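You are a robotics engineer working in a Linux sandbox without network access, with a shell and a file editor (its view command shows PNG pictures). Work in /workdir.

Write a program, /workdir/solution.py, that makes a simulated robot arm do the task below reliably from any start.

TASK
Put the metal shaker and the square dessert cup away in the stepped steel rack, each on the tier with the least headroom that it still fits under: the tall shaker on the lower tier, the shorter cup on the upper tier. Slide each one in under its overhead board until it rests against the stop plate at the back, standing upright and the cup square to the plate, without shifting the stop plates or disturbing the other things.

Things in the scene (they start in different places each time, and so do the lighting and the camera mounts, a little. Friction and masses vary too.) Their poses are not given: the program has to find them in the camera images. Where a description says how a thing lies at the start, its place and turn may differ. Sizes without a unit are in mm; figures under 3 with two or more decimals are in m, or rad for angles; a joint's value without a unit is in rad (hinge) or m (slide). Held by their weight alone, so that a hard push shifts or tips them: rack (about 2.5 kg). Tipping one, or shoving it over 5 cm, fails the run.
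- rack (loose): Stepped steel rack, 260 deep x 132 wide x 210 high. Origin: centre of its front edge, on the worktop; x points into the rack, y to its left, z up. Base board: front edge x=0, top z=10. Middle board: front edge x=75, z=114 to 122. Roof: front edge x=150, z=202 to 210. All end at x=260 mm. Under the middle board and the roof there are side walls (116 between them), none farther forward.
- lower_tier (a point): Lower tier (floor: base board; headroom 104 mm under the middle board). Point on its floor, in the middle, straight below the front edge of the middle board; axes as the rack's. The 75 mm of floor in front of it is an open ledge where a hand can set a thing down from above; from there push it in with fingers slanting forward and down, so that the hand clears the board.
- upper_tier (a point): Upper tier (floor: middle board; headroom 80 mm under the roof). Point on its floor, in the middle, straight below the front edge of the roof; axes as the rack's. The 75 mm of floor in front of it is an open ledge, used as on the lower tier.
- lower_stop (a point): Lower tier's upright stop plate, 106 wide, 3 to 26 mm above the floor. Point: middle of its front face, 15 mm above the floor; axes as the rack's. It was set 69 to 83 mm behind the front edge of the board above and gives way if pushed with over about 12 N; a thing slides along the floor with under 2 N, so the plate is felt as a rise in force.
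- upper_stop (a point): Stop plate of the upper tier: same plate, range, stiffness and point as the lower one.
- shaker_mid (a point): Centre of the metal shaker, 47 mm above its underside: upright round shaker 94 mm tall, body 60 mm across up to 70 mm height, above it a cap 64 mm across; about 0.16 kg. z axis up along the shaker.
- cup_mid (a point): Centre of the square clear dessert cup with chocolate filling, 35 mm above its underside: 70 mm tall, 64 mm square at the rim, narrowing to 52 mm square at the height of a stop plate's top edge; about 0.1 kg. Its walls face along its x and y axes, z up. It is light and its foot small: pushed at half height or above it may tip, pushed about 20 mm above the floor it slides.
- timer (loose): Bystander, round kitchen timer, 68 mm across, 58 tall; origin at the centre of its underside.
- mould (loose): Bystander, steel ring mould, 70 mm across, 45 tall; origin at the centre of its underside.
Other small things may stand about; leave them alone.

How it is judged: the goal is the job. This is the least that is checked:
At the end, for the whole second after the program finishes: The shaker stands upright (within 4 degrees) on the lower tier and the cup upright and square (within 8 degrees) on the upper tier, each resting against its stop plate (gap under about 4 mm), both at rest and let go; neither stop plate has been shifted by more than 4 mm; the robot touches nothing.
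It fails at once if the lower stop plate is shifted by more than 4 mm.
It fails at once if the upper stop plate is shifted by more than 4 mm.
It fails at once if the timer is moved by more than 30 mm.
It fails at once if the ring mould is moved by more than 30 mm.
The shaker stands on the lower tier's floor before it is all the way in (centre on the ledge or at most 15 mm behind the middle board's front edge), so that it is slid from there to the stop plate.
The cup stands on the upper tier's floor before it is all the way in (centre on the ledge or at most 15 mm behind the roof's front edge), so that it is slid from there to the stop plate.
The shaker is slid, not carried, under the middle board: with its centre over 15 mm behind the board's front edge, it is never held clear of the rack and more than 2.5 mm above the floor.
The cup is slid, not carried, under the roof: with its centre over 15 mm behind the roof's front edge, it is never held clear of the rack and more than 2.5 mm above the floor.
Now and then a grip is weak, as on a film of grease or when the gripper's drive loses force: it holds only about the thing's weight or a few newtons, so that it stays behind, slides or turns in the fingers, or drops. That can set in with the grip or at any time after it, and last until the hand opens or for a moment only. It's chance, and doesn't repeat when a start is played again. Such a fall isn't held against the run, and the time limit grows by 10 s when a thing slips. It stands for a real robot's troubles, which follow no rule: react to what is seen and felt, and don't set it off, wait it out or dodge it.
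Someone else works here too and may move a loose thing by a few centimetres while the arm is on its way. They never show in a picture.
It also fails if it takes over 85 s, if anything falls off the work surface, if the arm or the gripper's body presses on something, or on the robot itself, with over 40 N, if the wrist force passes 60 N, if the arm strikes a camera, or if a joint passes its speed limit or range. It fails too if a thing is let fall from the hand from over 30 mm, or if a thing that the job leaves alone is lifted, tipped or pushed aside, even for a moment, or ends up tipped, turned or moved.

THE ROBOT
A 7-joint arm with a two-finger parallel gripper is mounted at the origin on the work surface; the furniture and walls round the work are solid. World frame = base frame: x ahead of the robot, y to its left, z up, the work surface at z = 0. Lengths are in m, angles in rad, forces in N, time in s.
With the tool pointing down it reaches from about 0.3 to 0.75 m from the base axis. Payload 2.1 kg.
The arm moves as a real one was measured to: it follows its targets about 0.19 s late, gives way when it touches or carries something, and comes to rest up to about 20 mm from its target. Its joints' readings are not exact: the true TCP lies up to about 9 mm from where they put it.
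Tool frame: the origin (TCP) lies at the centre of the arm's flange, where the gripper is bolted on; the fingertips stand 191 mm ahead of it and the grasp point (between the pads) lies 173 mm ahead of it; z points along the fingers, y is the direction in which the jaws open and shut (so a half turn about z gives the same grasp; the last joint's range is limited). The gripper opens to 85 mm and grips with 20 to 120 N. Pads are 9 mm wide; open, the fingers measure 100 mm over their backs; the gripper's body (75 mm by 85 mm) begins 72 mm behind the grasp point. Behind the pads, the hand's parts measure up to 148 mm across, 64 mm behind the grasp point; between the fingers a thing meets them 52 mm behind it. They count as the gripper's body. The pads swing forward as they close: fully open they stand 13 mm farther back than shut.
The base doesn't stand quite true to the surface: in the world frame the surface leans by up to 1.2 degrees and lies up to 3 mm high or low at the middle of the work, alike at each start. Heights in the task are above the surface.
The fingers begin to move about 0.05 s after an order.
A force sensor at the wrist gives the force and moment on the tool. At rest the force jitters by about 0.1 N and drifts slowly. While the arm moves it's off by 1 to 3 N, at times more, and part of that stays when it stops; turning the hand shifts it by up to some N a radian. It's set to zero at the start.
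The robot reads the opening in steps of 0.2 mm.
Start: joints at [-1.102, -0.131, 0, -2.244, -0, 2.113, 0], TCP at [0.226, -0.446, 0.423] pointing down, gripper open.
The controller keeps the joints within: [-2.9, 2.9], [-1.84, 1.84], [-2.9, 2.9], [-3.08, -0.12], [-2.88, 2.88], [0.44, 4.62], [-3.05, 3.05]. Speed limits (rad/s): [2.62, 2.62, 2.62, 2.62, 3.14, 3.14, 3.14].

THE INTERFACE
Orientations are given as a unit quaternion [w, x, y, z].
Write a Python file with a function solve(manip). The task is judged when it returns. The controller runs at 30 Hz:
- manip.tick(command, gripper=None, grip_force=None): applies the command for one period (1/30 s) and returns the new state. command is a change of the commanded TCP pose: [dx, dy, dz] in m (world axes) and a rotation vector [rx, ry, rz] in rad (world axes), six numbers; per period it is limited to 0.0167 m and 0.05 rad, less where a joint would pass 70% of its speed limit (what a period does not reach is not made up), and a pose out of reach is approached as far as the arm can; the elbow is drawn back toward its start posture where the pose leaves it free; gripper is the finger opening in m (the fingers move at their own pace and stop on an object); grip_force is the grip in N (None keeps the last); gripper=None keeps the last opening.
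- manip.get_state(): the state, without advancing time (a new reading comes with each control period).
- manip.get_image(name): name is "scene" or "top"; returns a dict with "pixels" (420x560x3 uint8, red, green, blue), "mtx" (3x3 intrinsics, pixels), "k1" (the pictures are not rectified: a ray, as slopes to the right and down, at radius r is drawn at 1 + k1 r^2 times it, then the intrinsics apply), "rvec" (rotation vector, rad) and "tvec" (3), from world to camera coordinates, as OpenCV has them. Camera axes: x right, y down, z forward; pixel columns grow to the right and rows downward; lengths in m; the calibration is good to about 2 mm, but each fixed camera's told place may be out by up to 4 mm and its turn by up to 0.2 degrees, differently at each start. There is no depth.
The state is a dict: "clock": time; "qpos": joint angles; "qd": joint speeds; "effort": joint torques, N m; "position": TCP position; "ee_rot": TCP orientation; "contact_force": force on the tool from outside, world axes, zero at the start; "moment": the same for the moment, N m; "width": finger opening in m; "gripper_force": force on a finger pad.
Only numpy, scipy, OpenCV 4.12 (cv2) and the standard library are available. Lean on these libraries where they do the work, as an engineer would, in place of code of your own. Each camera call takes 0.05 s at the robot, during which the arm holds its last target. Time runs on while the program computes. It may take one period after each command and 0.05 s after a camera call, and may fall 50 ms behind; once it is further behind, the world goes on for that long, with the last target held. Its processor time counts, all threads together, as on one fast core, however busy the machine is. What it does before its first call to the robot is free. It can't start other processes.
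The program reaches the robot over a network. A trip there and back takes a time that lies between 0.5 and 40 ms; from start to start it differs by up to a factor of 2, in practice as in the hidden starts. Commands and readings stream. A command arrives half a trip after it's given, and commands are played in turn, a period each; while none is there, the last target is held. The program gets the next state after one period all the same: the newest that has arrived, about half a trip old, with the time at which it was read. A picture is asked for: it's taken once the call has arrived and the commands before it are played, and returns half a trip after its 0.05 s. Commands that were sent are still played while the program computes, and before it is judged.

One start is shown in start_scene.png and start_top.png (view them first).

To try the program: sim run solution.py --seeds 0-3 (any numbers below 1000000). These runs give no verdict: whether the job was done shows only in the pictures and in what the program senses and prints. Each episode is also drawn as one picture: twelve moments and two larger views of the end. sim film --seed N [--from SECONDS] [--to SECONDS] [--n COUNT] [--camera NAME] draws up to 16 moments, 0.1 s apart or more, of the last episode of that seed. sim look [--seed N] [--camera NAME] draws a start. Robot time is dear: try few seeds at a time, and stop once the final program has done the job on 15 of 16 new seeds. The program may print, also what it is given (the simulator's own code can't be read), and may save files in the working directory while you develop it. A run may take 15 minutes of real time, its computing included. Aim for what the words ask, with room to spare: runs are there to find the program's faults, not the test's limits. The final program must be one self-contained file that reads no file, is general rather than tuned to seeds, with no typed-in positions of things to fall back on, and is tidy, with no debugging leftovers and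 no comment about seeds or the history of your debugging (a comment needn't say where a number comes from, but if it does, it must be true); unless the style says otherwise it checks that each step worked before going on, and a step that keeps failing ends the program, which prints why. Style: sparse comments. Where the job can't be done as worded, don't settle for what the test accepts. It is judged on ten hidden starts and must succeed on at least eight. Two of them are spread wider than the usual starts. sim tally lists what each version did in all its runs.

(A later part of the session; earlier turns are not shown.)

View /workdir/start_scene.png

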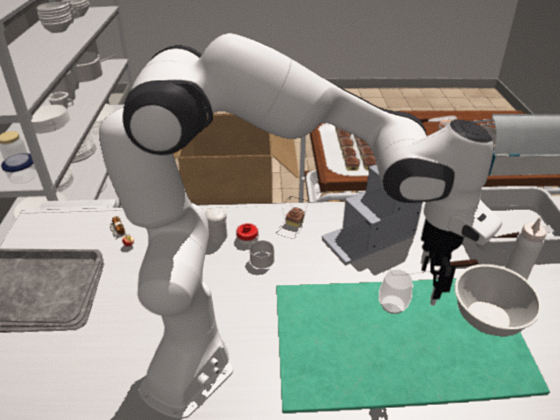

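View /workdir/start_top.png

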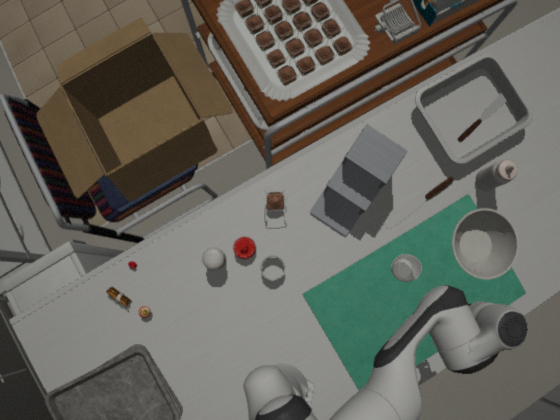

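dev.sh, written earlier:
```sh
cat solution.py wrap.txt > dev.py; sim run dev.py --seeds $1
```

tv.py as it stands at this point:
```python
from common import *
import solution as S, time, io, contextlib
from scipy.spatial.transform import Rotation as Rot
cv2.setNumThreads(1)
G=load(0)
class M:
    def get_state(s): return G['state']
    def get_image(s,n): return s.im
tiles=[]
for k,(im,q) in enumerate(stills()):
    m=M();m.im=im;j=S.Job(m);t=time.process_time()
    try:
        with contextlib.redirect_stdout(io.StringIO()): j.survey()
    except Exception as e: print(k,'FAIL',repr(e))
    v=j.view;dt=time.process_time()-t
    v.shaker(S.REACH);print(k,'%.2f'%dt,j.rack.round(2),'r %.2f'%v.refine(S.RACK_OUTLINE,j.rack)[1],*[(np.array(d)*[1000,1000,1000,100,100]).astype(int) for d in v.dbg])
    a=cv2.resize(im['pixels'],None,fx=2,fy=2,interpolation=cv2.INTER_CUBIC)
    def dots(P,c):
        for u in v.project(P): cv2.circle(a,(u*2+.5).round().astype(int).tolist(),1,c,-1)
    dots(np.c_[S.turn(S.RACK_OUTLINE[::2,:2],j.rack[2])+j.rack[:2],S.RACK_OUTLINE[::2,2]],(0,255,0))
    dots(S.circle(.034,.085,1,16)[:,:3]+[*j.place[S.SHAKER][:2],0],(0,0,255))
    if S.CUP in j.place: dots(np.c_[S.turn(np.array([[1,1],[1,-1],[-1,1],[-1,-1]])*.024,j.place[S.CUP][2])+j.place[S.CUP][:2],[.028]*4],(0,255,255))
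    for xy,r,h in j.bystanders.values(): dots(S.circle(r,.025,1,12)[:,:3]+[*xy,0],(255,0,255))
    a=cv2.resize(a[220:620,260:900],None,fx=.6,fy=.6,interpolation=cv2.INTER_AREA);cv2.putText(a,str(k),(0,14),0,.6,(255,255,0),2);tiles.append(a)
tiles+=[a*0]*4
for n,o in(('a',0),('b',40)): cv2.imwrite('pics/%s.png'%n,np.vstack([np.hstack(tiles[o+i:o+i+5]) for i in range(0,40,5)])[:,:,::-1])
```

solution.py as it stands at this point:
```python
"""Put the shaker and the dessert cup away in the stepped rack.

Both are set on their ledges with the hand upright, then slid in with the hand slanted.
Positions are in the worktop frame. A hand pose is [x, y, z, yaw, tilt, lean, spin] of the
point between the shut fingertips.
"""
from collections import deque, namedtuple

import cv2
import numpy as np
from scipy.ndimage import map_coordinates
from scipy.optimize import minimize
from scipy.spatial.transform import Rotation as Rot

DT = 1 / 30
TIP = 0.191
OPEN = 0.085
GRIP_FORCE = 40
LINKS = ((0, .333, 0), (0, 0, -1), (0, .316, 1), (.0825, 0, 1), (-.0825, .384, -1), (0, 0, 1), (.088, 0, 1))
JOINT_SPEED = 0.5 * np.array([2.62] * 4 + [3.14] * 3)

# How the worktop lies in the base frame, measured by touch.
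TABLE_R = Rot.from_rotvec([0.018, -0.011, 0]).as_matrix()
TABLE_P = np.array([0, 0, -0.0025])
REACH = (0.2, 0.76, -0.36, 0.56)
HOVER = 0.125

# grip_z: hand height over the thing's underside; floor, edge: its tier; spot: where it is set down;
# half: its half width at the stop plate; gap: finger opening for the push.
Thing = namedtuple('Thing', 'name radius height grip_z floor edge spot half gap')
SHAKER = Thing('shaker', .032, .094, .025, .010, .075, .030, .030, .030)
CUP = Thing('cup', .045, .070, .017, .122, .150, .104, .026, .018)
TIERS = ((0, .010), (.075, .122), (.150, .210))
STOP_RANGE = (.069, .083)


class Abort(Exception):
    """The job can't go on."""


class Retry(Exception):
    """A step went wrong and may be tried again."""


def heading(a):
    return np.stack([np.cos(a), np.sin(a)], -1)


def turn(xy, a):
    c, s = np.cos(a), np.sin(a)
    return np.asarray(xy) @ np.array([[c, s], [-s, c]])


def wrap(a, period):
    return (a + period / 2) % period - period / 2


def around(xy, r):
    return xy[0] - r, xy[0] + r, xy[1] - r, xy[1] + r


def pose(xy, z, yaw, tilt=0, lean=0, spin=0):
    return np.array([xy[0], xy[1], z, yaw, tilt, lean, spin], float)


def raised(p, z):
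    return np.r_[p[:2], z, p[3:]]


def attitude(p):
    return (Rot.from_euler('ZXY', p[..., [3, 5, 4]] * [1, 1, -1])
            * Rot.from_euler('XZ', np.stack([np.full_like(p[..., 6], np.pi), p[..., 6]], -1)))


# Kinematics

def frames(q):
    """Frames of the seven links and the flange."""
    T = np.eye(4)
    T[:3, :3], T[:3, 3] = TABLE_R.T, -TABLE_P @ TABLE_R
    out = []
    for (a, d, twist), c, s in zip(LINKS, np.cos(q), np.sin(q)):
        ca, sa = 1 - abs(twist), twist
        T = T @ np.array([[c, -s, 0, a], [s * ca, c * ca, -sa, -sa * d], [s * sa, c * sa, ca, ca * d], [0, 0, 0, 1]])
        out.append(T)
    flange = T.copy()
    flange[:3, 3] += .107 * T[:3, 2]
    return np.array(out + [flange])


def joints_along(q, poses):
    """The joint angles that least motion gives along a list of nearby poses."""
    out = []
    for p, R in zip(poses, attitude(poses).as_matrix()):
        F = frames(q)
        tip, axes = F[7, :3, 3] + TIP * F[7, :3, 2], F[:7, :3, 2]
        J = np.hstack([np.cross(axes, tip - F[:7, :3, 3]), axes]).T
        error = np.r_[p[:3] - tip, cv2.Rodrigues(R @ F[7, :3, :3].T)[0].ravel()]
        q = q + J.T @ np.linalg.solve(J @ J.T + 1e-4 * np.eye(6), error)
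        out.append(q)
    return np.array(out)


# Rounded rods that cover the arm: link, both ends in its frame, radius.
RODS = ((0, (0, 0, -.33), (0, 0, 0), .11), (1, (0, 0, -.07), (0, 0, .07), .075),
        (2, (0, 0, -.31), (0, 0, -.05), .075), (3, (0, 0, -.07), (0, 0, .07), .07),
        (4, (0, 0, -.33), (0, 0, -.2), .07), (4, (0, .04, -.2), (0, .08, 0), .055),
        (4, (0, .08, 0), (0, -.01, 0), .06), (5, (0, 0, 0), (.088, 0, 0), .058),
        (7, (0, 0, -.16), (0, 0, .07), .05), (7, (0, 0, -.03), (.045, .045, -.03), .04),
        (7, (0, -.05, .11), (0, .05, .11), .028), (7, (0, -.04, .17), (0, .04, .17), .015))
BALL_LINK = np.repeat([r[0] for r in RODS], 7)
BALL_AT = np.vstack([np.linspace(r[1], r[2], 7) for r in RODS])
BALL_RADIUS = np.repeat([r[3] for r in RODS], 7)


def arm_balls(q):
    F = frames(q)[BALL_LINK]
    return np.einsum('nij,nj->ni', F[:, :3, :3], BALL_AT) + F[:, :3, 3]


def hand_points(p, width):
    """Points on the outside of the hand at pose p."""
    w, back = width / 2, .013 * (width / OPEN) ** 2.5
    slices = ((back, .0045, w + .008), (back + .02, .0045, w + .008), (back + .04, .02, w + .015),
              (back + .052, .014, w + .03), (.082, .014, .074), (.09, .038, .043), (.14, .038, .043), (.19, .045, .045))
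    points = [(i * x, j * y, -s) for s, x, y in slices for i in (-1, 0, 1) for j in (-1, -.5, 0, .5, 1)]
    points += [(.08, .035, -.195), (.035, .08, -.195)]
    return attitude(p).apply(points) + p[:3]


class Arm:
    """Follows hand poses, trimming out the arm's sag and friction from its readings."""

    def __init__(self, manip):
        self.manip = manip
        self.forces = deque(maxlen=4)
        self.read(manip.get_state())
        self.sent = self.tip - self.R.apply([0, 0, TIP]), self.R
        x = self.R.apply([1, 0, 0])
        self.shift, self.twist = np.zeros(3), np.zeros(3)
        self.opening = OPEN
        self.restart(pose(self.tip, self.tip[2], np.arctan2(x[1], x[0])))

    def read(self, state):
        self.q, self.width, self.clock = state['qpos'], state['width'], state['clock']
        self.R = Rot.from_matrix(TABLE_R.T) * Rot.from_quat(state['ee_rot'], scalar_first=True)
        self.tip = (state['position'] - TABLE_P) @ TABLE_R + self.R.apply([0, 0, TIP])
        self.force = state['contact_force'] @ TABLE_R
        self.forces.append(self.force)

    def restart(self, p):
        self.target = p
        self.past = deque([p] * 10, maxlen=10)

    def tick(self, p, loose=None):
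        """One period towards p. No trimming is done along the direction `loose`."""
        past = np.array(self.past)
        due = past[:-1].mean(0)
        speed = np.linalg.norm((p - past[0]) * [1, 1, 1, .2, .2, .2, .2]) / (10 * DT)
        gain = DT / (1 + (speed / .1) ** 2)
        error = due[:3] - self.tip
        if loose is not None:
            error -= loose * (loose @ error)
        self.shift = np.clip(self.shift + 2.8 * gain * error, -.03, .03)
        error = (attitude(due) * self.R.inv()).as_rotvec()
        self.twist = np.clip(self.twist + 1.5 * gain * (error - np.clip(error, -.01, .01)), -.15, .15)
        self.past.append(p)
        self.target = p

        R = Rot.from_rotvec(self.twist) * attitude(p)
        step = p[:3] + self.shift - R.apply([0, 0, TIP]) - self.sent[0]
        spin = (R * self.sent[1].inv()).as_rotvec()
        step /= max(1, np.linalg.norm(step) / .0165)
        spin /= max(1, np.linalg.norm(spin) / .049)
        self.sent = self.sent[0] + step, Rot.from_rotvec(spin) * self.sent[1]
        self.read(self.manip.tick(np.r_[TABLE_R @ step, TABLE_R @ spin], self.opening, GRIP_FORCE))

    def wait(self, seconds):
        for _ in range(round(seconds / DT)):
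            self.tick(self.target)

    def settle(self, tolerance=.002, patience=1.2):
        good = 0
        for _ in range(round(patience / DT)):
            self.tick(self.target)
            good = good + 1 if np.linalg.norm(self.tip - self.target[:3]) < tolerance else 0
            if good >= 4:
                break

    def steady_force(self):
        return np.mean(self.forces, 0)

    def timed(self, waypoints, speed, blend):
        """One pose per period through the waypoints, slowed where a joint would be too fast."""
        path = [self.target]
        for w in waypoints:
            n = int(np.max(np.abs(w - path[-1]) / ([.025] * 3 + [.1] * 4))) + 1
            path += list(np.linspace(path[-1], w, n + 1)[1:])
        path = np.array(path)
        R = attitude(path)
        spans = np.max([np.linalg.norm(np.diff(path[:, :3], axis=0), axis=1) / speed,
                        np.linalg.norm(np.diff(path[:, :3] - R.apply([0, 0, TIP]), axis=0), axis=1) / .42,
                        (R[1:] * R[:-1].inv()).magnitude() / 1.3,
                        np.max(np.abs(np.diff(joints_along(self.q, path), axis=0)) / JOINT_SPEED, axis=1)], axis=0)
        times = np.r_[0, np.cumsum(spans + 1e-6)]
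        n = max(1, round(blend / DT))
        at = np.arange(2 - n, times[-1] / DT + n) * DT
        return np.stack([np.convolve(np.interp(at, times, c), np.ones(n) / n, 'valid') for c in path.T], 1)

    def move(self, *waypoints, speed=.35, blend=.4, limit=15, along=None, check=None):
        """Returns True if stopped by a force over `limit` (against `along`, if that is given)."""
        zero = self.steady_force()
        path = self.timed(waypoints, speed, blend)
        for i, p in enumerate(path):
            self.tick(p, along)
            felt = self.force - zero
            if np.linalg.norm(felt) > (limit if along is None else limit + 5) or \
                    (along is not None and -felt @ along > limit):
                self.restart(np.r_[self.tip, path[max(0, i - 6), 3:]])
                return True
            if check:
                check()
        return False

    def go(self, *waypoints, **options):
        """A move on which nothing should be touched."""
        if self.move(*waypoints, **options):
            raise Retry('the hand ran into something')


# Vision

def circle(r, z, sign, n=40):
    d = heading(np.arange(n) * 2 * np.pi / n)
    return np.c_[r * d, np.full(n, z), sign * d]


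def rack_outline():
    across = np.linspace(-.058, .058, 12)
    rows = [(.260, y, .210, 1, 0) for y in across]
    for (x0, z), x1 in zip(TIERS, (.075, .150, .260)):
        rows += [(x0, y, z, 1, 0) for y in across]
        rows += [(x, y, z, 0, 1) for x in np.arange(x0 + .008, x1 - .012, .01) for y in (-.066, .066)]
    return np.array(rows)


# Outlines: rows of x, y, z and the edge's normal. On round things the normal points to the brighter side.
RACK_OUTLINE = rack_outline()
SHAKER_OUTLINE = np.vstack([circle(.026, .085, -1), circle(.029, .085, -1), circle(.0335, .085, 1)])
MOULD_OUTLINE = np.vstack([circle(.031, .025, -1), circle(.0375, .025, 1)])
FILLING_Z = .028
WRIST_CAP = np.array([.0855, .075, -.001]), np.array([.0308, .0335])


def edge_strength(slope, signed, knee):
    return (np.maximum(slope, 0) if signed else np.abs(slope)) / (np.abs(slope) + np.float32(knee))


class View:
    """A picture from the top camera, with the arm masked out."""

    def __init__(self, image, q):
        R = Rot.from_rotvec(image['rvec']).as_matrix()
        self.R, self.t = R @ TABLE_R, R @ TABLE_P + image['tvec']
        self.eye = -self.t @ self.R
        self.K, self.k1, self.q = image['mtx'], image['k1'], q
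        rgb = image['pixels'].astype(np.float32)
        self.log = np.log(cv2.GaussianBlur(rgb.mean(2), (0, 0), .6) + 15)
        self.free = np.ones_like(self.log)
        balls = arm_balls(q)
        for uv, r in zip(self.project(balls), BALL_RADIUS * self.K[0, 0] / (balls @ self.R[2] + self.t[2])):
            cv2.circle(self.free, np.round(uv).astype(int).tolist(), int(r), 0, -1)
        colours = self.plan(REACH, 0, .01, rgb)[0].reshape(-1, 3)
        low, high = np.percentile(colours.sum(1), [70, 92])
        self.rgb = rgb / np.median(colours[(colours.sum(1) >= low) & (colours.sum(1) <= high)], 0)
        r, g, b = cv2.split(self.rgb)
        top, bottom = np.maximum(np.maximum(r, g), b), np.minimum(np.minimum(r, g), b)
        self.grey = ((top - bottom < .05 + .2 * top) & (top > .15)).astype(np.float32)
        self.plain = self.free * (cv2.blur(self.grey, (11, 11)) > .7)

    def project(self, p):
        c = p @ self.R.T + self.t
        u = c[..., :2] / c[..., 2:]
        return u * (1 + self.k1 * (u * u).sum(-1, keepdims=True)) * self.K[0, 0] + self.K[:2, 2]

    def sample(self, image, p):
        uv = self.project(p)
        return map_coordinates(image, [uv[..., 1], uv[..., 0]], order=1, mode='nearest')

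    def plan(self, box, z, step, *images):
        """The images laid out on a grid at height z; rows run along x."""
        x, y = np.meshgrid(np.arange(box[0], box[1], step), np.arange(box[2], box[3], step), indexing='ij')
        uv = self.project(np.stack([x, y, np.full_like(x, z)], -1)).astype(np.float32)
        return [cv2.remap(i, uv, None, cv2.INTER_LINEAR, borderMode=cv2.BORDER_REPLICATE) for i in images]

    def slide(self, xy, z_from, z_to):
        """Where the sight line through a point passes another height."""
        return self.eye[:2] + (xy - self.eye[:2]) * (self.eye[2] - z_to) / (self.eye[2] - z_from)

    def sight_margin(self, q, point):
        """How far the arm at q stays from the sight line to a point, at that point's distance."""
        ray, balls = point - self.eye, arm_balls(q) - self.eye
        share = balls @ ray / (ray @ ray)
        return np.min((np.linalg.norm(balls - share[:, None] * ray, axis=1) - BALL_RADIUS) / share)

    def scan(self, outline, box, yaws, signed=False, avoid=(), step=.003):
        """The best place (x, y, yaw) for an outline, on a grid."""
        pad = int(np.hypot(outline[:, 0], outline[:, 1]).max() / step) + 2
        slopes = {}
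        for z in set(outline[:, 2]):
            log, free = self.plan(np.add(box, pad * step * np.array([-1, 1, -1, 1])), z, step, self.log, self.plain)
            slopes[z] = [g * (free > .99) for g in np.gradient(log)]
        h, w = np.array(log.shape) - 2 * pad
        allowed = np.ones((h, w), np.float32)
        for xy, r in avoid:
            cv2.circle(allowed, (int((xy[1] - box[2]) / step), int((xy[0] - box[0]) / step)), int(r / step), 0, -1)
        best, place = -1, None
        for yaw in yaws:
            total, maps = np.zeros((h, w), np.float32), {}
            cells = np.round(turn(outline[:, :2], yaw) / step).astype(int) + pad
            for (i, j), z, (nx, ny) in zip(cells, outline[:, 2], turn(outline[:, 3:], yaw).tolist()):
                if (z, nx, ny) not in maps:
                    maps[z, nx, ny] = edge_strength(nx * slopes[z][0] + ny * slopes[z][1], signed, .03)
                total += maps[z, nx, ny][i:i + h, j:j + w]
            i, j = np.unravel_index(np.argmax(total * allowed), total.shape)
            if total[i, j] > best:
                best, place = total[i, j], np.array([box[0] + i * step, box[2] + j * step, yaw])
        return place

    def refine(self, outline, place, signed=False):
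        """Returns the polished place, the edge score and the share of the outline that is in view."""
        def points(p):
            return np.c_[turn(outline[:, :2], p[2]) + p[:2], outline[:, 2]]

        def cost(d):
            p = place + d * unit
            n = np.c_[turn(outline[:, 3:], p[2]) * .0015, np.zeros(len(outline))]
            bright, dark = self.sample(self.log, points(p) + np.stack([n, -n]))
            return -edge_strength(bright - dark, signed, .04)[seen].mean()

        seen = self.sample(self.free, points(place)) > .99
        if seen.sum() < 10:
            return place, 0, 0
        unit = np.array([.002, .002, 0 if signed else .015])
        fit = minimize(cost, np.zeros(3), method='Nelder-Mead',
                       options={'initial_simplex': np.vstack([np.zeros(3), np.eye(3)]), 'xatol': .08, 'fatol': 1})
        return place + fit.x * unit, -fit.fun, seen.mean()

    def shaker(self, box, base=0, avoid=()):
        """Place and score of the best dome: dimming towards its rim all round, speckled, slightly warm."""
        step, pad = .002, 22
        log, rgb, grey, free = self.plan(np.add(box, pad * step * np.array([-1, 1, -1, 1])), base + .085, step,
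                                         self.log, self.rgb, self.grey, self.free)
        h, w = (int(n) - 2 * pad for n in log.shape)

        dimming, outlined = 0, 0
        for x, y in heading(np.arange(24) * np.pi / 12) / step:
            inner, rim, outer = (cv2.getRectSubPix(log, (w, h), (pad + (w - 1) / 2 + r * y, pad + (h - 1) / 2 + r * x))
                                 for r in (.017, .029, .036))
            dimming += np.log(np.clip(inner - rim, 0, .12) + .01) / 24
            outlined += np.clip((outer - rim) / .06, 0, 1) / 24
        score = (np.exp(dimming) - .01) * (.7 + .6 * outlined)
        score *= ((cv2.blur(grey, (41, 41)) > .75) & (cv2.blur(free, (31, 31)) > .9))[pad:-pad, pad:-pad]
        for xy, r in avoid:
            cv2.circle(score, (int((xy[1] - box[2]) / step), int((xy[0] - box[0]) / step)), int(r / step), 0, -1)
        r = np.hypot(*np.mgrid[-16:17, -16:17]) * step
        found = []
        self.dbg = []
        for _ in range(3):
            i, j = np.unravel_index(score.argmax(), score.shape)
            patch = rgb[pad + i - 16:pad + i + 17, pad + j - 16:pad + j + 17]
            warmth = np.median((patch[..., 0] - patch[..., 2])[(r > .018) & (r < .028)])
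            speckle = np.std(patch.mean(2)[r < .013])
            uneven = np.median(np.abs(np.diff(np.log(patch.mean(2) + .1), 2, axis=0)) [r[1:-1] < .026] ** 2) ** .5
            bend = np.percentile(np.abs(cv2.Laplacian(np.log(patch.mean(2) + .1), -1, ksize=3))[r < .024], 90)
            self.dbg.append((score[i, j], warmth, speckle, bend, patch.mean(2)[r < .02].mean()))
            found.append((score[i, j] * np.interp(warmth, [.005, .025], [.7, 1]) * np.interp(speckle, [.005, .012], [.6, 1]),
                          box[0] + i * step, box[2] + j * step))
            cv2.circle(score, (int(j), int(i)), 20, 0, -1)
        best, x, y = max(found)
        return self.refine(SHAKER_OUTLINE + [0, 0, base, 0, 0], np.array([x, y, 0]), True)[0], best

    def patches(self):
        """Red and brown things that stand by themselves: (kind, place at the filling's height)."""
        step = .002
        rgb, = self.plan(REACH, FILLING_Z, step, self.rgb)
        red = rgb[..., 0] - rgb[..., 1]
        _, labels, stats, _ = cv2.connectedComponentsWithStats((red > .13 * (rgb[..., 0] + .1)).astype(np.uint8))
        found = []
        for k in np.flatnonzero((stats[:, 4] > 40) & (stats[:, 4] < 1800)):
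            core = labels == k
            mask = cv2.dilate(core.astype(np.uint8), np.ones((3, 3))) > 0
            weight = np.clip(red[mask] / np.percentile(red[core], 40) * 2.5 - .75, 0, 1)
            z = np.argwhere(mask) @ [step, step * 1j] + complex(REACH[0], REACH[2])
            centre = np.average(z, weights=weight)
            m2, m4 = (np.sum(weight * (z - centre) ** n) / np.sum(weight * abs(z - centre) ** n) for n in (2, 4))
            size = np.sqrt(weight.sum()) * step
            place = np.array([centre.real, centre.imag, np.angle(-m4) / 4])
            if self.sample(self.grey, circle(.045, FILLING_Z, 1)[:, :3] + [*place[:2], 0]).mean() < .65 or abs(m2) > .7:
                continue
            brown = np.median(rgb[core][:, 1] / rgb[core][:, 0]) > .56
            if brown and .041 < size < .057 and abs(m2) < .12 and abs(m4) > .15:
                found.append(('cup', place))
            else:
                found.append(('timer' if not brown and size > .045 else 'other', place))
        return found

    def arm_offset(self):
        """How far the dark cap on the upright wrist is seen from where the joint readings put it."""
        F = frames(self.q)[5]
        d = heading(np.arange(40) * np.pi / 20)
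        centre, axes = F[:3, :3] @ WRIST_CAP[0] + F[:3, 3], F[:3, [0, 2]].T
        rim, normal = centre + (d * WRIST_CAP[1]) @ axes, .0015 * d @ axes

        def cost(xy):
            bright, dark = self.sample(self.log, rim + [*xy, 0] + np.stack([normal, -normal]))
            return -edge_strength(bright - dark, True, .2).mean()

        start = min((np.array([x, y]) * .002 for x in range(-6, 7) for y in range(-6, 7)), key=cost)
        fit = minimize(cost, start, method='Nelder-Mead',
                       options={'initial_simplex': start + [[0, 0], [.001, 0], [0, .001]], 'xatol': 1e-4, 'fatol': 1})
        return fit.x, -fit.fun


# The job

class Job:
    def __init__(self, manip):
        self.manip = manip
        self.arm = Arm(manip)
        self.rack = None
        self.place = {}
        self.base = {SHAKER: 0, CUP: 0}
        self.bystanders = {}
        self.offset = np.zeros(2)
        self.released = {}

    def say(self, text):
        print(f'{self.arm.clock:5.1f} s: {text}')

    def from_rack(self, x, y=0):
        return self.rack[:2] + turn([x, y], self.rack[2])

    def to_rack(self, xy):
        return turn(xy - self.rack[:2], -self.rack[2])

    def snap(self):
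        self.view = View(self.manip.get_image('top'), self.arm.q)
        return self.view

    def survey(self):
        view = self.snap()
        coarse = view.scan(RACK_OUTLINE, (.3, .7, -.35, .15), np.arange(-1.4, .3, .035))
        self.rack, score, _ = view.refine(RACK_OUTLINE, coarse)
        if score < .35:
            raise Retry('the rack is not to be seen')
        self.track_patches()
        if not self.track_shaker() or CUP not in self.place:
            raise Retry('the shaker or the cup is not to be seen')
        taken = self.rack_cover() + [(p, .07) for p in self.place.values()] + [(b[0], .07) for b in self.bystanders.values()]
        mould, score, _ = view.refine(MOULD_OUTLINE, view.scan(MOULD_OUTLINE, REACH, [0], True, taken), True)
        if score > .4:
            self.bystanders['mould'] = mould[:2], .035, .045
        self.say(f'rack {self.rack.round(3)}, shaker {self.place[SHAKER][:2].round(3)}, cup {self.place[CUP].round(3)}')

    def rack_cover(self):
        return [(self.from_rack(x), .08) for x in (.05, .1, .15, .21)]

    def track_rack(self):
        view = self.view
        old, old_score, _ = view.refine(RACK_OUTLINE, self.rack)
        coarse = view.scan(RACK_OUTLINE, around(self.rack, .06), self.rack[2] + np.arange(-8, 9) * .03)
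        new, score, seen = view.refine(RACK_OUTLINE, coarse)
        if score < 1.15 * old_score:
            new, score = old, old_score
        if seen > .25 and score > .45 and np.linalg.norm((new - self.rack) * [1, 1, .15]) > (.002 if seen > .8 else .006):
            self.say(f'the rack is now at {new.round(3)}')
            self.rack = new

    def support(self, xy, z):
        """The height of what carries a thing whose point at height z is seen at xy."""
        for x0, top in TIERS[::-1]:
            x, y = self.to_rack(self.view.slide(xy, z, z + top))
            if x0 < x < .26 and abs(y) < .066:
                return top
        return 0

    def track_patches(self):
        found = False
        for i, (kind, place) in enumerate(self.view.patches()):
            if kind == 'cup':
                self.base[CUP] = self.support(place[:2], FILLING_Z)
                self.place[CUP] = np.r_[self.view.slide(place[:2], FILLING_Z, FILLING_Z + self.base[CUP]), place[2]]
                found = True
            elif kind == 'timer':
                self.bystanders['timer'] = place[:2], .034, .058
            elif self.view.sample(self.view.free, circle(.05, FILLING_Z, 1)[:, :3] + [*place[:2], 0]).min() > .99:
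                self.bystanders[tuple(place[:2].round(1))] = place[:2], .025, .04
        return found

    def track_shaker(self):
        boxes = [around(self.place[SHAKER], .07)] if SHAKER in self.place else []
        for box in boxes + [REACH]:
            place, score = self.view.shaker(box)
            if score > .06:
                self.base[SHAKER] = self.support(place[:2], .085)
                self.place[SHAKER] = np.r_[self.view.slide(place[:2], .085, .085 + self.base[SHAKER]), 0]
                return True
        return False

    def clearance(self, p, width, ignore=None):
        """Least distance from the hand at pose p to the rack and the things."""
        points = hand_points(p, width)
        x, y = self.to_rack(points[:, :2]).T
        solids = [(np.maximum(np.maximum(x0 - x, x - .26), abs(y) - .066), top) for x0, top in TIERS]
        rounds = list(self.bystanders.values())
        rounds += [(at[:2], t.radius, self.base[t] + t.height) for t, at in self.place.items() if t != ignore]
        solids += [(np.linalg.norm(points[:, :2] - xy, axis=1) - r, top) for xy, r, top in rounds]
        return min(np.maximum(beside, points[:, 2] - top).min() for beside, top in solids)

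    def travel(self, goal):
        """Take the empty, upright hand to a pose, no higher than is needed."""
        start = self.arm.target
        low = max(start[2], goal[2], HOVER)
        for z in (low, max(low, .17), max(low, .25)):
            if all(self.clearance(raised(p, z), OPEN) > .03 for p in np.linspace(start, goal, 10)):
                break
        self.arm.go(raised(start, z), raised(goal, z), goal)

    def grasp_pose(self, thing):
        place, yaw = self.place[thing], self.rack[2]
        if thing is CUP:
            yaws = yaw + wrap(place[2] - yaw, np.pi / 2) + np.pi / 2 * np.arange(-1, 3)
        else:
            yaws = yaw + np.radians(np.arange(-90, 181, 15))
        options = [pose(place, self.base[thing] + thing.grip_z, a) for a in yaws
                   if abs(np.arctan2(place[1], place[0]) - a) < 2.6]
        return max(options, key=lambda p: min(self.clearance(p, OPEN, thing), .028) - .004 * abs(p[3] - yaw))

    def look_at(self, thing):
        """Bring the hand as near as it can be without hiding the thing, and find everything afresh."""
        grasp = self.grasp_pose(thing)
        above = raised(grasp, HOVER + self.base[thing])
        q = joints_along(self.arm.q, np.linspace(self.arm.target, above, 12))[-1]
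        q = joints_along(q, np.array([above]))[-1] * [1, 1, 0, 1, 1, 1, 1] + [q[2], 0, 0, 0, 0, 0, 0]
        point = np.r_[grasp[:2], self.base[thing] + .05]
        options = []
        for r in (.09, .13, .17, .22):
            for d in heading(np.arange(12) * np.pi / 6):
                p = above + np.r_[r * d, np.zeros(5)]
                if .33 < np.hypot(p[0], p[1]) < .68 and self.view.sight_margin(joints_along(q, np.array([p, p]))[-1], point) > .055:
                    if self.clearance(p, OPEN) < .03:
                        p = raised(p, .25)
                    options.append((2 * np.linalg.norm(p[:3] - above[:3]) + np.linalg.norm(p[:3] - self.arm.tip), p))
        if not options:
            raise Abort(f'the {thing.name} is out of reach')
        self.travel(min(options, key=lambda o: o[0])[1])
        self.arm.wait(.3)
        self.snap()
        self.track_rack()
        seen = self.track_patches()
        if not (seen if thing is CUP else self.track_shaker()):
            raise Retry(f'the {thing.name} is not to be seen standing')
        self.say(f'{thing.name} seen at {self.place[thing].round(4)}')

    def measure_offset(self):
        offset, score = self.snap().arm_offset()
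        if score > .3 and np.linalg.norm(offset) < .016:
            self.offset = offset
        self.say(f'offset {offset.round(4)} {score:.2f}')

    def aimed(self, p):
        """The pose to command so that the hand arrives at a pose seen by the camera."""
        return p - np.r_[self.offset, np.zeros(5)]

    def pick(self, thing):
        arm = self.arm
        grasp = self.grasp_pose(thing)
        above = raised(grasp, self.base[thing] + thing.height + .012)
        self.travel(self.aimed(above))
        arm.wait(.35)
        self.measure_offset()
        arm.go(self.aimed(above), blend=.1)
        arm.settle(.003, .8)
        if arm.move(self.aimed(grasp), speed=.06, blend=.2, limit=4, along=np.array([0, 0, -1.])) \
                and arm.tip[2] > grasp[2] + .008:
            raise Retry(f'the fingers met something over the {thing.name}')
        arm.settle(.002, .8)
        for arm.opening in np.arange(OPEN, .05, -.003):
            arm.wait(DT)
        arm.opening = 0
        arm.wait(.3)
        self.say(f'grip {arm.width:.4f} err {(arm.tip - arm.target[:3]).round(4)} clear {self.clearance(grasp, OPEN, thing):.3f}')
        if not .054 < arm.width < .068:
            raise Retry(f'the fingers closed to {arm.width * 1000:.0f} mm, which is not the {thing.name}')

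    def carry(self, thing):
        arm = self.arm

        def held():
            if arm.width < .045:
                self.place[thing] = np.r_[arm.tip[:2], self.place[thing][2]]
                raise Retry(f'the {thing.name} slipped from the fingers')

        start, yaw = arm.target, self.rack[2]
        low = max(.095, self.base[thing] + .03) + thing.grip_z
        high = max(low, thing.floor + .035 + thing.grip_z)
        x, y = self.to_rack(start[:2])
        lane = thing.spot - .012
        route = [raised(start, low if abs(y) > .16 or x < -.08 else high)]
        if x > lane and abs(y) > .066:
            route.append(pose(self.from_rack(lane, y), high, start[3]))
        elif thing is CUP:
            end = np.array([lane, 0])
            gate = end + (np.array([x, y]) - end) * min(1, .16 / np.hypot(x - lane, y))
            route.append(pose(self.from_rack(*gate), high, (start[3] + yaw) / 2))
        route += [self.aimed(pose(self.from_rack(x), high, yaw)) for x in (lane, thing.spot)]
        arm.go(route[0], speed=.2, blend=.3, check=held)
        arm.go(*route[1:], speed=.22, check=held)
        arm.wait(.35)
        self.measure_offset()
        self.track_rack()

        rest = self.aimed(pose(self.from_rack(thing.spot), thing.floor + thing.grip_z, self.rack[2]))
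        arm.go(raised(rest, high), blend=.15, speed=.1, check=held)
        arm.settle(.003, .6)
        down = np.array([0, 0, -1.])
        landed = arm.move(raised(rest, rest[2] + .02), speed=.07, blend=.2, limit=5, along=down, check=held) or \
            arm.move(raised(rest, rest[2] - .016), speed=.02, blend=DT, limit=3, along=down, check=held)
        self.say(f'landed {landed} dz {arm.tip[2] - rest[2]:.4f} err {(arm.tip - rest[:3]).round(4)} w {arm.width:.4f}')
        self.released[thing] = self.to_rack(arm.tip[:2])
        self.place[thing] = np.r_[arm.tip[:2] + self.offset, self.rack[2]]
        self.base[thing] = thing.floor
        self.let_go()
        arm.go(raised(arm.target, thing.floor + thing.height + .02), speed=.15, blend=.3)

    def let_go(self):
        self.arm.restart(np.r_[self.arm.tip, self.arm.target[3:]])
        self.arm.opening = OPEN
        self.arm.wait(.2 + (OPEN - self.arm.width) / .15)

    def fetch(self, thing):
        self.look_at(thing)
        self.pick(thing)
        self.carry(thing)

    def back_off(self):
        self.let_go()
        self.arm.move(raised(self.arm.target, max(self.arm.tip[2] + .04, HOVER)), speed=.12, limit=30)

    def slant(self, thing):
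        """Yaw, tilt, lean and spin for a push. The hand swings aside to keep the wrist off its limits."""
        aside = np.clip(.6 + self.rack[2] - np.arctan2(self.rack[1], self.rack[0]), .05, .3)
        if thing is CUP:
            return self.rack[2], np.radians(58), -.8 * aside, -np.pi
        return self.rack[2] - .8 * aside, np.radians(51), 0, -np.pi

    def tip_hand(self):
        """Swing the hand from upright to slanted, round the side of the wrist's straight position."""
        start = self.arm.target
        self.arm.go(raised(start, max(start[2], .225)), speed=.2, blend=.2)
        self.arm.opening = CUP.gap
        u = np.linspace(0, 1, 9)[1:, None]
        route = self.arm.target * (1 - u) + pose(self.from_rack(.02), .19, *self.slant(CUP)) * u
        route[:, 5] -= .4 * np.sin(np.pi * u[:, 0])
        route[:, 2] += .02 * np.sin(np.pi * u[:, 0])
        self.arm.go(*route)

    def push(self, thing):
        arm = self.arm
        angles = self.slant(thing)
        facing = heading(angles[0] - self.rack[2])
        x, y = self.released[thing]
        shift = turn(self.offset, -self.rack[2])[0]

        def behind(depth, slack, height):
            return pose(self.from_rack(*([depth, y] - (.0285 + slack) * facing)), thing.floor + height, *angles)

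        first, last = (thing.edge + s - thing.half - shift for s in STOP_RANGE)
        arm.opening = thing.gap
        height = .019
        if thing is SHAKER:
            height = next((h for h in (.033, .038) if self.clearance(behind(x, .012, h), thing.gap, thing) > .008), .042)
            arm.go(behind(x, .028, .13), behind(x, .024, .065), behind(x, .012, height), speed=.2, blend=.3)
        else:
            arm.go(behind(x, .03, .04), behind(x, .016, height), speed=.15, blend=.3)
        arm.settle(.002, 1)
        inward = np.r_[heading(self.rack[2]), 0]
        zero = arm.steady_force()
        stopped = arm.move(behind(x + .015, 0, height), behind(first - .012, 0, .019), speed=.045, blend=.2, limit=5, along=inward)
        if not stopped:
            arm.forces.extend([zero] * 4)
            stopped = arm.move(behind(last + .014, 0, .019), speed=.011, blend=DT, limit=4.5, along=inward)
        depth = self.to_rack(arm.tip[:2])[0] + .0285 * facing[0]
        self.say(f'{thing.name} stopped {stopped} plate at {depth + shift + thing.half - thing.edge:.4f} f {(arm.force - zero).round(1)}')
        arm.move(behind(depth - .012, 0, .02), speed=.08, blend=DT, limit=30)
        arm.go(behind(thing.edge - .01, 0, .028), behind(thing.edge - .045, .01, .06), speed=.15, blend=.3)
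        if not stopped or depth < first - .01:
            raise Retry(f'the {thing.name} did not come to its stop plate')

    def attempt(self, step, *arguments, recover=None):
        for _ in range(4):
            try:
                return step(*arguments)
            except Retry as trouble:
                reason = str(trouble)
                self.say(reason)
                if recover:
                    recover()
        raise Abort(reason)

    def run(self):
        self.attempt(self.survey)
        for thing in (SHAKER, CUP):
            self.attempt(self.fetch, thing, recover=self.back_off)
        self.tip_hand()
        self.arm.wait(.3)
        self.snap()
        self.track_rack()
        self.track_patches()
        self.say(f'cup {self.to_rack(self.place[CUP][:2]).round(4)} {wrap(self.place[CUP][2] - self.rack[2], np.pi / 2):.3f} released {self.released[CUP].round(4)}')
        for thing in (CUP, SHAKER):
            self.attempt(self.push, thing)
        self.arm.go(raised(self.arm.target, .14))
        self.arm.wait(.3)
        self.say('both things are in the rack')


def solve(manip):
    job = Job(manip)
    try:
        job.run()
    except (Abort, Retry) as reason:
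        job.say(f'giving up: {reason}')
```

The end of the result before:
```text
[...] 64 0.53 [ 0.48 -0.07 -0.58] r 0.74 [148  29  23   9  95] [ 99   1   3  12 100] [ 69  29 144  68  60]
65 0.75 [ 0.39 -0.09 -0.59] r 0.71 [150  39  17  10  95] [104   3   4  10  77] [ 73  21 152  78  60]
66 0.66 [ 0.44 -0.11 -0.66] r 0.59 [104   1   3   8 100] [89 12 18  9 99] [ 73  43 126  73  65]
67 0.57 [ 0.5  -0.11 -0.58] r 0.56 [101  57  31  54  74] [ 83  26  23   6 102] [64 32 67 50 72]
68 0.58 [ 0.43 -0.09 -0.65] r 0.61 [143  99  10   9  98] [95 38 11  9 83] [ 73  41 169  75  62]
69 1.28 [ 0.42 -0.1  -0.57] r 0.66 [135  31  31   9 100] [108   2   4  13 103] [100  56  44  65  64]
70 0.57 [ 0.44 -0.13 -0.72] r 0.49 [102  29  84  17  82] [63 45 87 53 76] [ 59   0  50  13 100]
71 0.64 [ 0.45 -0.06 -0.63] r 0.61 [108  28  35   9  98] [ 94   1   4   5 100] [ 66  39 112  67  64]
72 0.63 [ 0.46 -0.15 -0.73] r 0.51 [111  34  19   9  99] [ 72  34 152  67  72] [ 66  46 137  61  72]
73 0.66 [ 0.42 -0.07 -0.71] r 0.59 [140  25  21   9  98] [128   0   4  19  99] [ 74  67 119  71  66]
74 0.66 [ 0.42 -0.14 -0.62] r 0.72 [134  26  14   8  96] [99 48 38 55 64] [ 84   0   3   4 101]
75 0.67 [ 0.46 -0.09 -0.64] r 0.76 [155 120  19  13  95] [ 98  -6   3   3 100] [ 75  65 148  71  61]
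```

```bash
cd /workdir; python3 - <<'E'
s=open('solution.py').read()
i=s.index("            uneven = ");j=s.index("            cv2.circle(score, (int(j), int(i)), 20")
s=s[:i]+"""            clutter = np.percentile(np.abs(cv2.Laplacian(np.log(patch.mean(2) + .1), -1, ksize=3))[r < .024], 90)
            likeness = (np.interp(warmth, [.005, .02], [.7, 1]) * np.interp(speckle, [.004, .009], [.6, 1])
                        * np.interp(clutter, [.2, .4], [1, .3]))
            found.append((score[i, j] * likeness, box[0] + i * step, box[2] + j * step))
"""+s[j:]
s=s.replace("        self.dbg = []\n","").replace("for _ in range(3):\n            i, j","for _ in range(4):\n            i, j").replace("REACH = (0.2, 0.76, -0.36, 0.56)","REACH = (0.2, 0.76, -0.29, 0.56)")
open('solution.py','w').write(s)
s=open('tv.py').read()
i=s.index("    v.shaker(S.REACH);print(k");j=s.index("\n",i)
s=s[:i]+"    print(k,'%.0f/%.0f'%(1e3*v.shaker(S.REACH)[1],1e3*v.shaker(S.REACH,0,[(j.place[S.SHAKER],.03)])[1]),end='; ')"+s[j:]
s+="cv2.imwrite('pics/a.png',cv2.resize(np.hstack([tiles[k] for k in(57,70,72)]),None,fx=1.6,fy=1.6)[:,:,::-1])\n"
open('tv.py','w').write(s)
E
OMP_NUM_THREADS=1 python3 tv.py; time sh dev.sh 0
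```

View /workdir/pics/a.png

```text
0 135/48; 1 132/46; 2 156/33; 3 140/44; 4 136/27; 5 122/22; 6 104/21; 7 115/27; 8 155/21; 9 124/35; 10 136/41; 11 105/37; 12 143/29; 13 147/46; 14 116/46; 15 113/36; 16 141/53; 17 136/49; 18 140/59; 19 105/41; 20 143/30; 21 128/29; 22 116/43; 23 132/48; 24 142/48; 25 144/28; 26 90/43; 27 108/30; 28 148/58; 29 144/32; 30 91/29; 31 119/30; 32 115/31; 33 107/32; 34 143/48; 35 150/37; 36 123/27; 37 122/57; 38 142/38; 39 93/22; 40 146/23; 41 137/36; 42 134/56; 43 153/22; 44 134/53; 45 134/63; 46 105/76; 47 141/59; 48 127/46; 49 124/48; 50 134/49; 51 124/67; 52 145/22; 53 116/41; 54 147/36; 55 135/54; 56 82/22; 57 92/35; 58 143/36; 59 122/47; 60 145/41; 61 146/30; 62 125/49; 63 140/40; 64 149/42; 65 151/27; 66 76/44; 67 83/30; 68 144/27; 69 136/50; 70 103/19; 71 109/41; 72 111/22; 73 141/55; 74 135/35; 75 156/41; seed 0: stopped at 85.00 s: out of time (85.0 s, 0.47 s of it while the program computed)
  peaks (forces smoothed over 0.04 s; joint_speed as a share of its limit): {'wrist_N': 7.56, 'joint_speed': 0.44}
  printed:
      0.0 s: rack [ 0.438 -0.076 -0.742], shaker [0.535 0.139], cup [ 0.364  0.269 -0.302]
      2.8 s: shaker seen at [0.5348 0.1388 0.    ]
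      4.2 s: offset [ 0.0048 -0.0025] 0.64
      8.1 s: grip 0.0604 err [ 0.0027  0.     -0.0008] clear 0.072
     10.7 s: offset [ 0.0034 -0.0013] 0.64
     14.0 s: landed True dz -0.0008 err [-0.0001  0.     -0.0008] w 0.0604
     16.5 s: cup seen at [ 0.3641  0.2692 -0.3032]
     17.9 s: offset [ 0.0066 -0.0017] 0.64
     21.5 s: grip 0.0602 err [ 0.0021  0.0013 -0.0009] clear 0.026
     25.0 s: offset [ 0.0038 -0.0007] 0.67
     27.4 s: landed True dz -0.0007 err [ 0.0036 -0.0012 -0.0007] w 0.0602
     31.9 s: cup [0.107  0.0023] -0.005 released [ 0.1042 -0.0004]
     39.5 s: cup stopped False plate at 0.0906 f [-3.2  1.5  1.5]
     40.8 s: the cup did not come to its stop plate
     48.2 s: cup stopped True plate at 0.0907 f [-4.2  2.2  2.3]
     57.5 s: shaker stopped False plate at 0.0900 f [-3.4  2.1  1.6]
     58.8 s: the shaker did not come to its stop plate
     66.7 s: shaker stopped False plate at 0.0899 f [-2.9  2.7  1.6]
     68.0 s: the shaker did not come to its stop plate
     75.9 s: shaker stopped False plate at 0.0899 f [-3.1  2.9  2.3]
     77.2 s: the shaker did not come to its stop plate
seed 0 drawn, picture: /workdir/pics/film_18_0.png
1 run

real	6m7.416s
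user	0m0.108s
sys	0m0.033s
```

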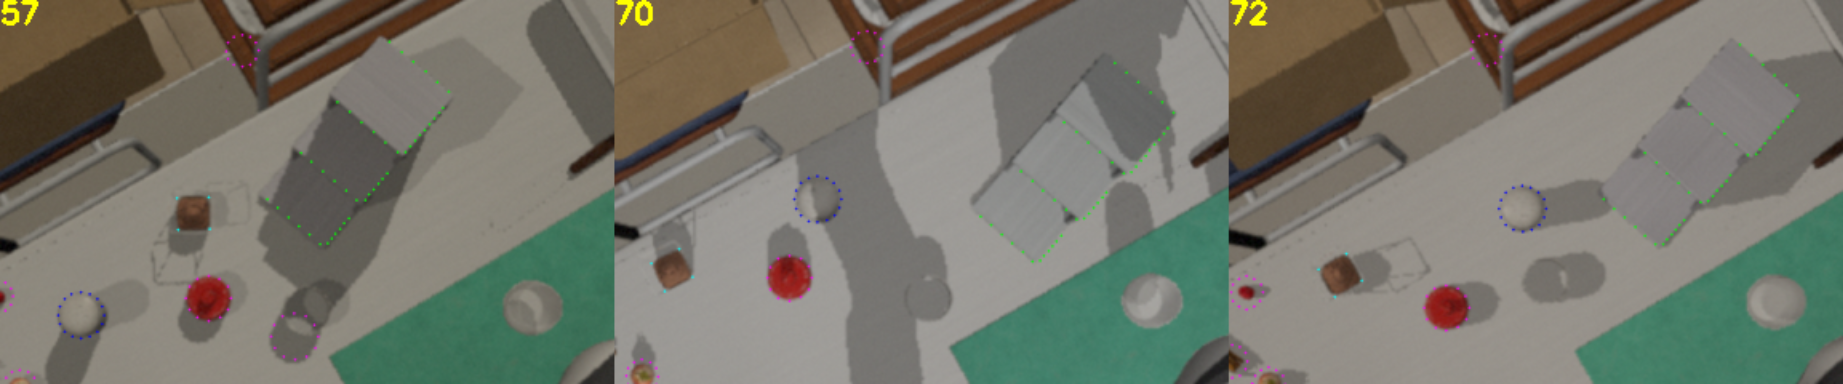

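```bash
cd /workdir; cat > tr.py <<'E'
import pickle,sys,numpy as np,solution as S
from scipy.spatial.transform import Rotation as Rot
np.set_printoptions(precision=1,suppress=True,linewidth=220)
log,ims=pickle.load(open('runs/r%03d.pkl'%int(sys.argv[1]),'rb'));t0,t1,n=float(sys.argv[2]),float(sys.argv[3]),int(sys.argv[4])
v=S.View(ims[0][1],ims[0][2]['qpos']);rack=v.refine(S.RACK_OUTLINE,v.scan(S.RACK_OUTLINE,(.3,.7,-.35,.15),np.arange(-1.4,.3,.035)))[0]
Rr=Rot.from_euler('z',-rack[2]);o=np.r_[rack[:2],0]
for s in [s for s in log if t0<=s['clock']<=t1][::n]:
    R=Rot.from_matrix(S.TABLE_R.T)*Rot.from_quat(s['ee_rot'],scalar_first=True);tip=(s['position']-S.TABLE_P)@S.TABLE_R+R.apply([0,0,.191])
    print('%.2f'%s['clock'],'ref',Rr.apply(s['ref'][:3]-o)*1e3,'tip',Rr.apply(tip-o)*1e3,'sh',Rr.apply(s['shift'])*1e3,'rot',np.degrees(Rr.apply((R*S.attitude(s['due']).inv()).as_rotvec())),'F',Rr.apply(s['contact_force']),'M',Rr.apply(s['moment'])*100,'w %.1f %.0f'%(s['width']*1e3,s['gripper_force']),*([np.round(s['qpos'],1)] if len(sys.argv)>5 else []))
E
python3 tr.py 0 32 41 5; python3 tr.py 0 49 58 6; sim tally | tail -2
```

View /workdir/pics/film_18_0.png

```text
version 4, dev.py: 1 runs, on seeds 0; peak wrist force 8 N, highest fall 0 mm, largest shift of a thing to be left alone 0 mm
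The program as it stands hasn't run.
Traceback (most recent call last):
  File "/workdir/tr.py", line 4, in <module>
    log,ims=pickle.load(open('runs/r%03d.pkl'%int(sys.argv[1]),'rb'));t0,t1,n=float(sys.argv[2]),float(sys.argv[3]),int(sys.argv[4])
                        ~~~~^^^^^^^^^^^^^^^^^^^^^^^^^^^^^^^^^^^^^^^^
FileNotFoundError: [Errno 2] No such file or directory: 'runs/r000.pkl'
Traceback (most recent call last):
  File "/workdir/tr.py", line 4, in <module>
    log,ims=pickle.load(open('runs/r%03d.pkl'%int(sys.argv[1]),'rb'));t0,t1,n=float(sys.argv[2]),float(sys.argv[3]),int(sys.argv[4])
                        ~~~~^^^^^^^^^^^^^^^^^^^^^^^^^^^^^^^^^^^^^^^^
FileNotFoundError: [Errno 2] No such file or directory: 'runs/r000.pkl'
```

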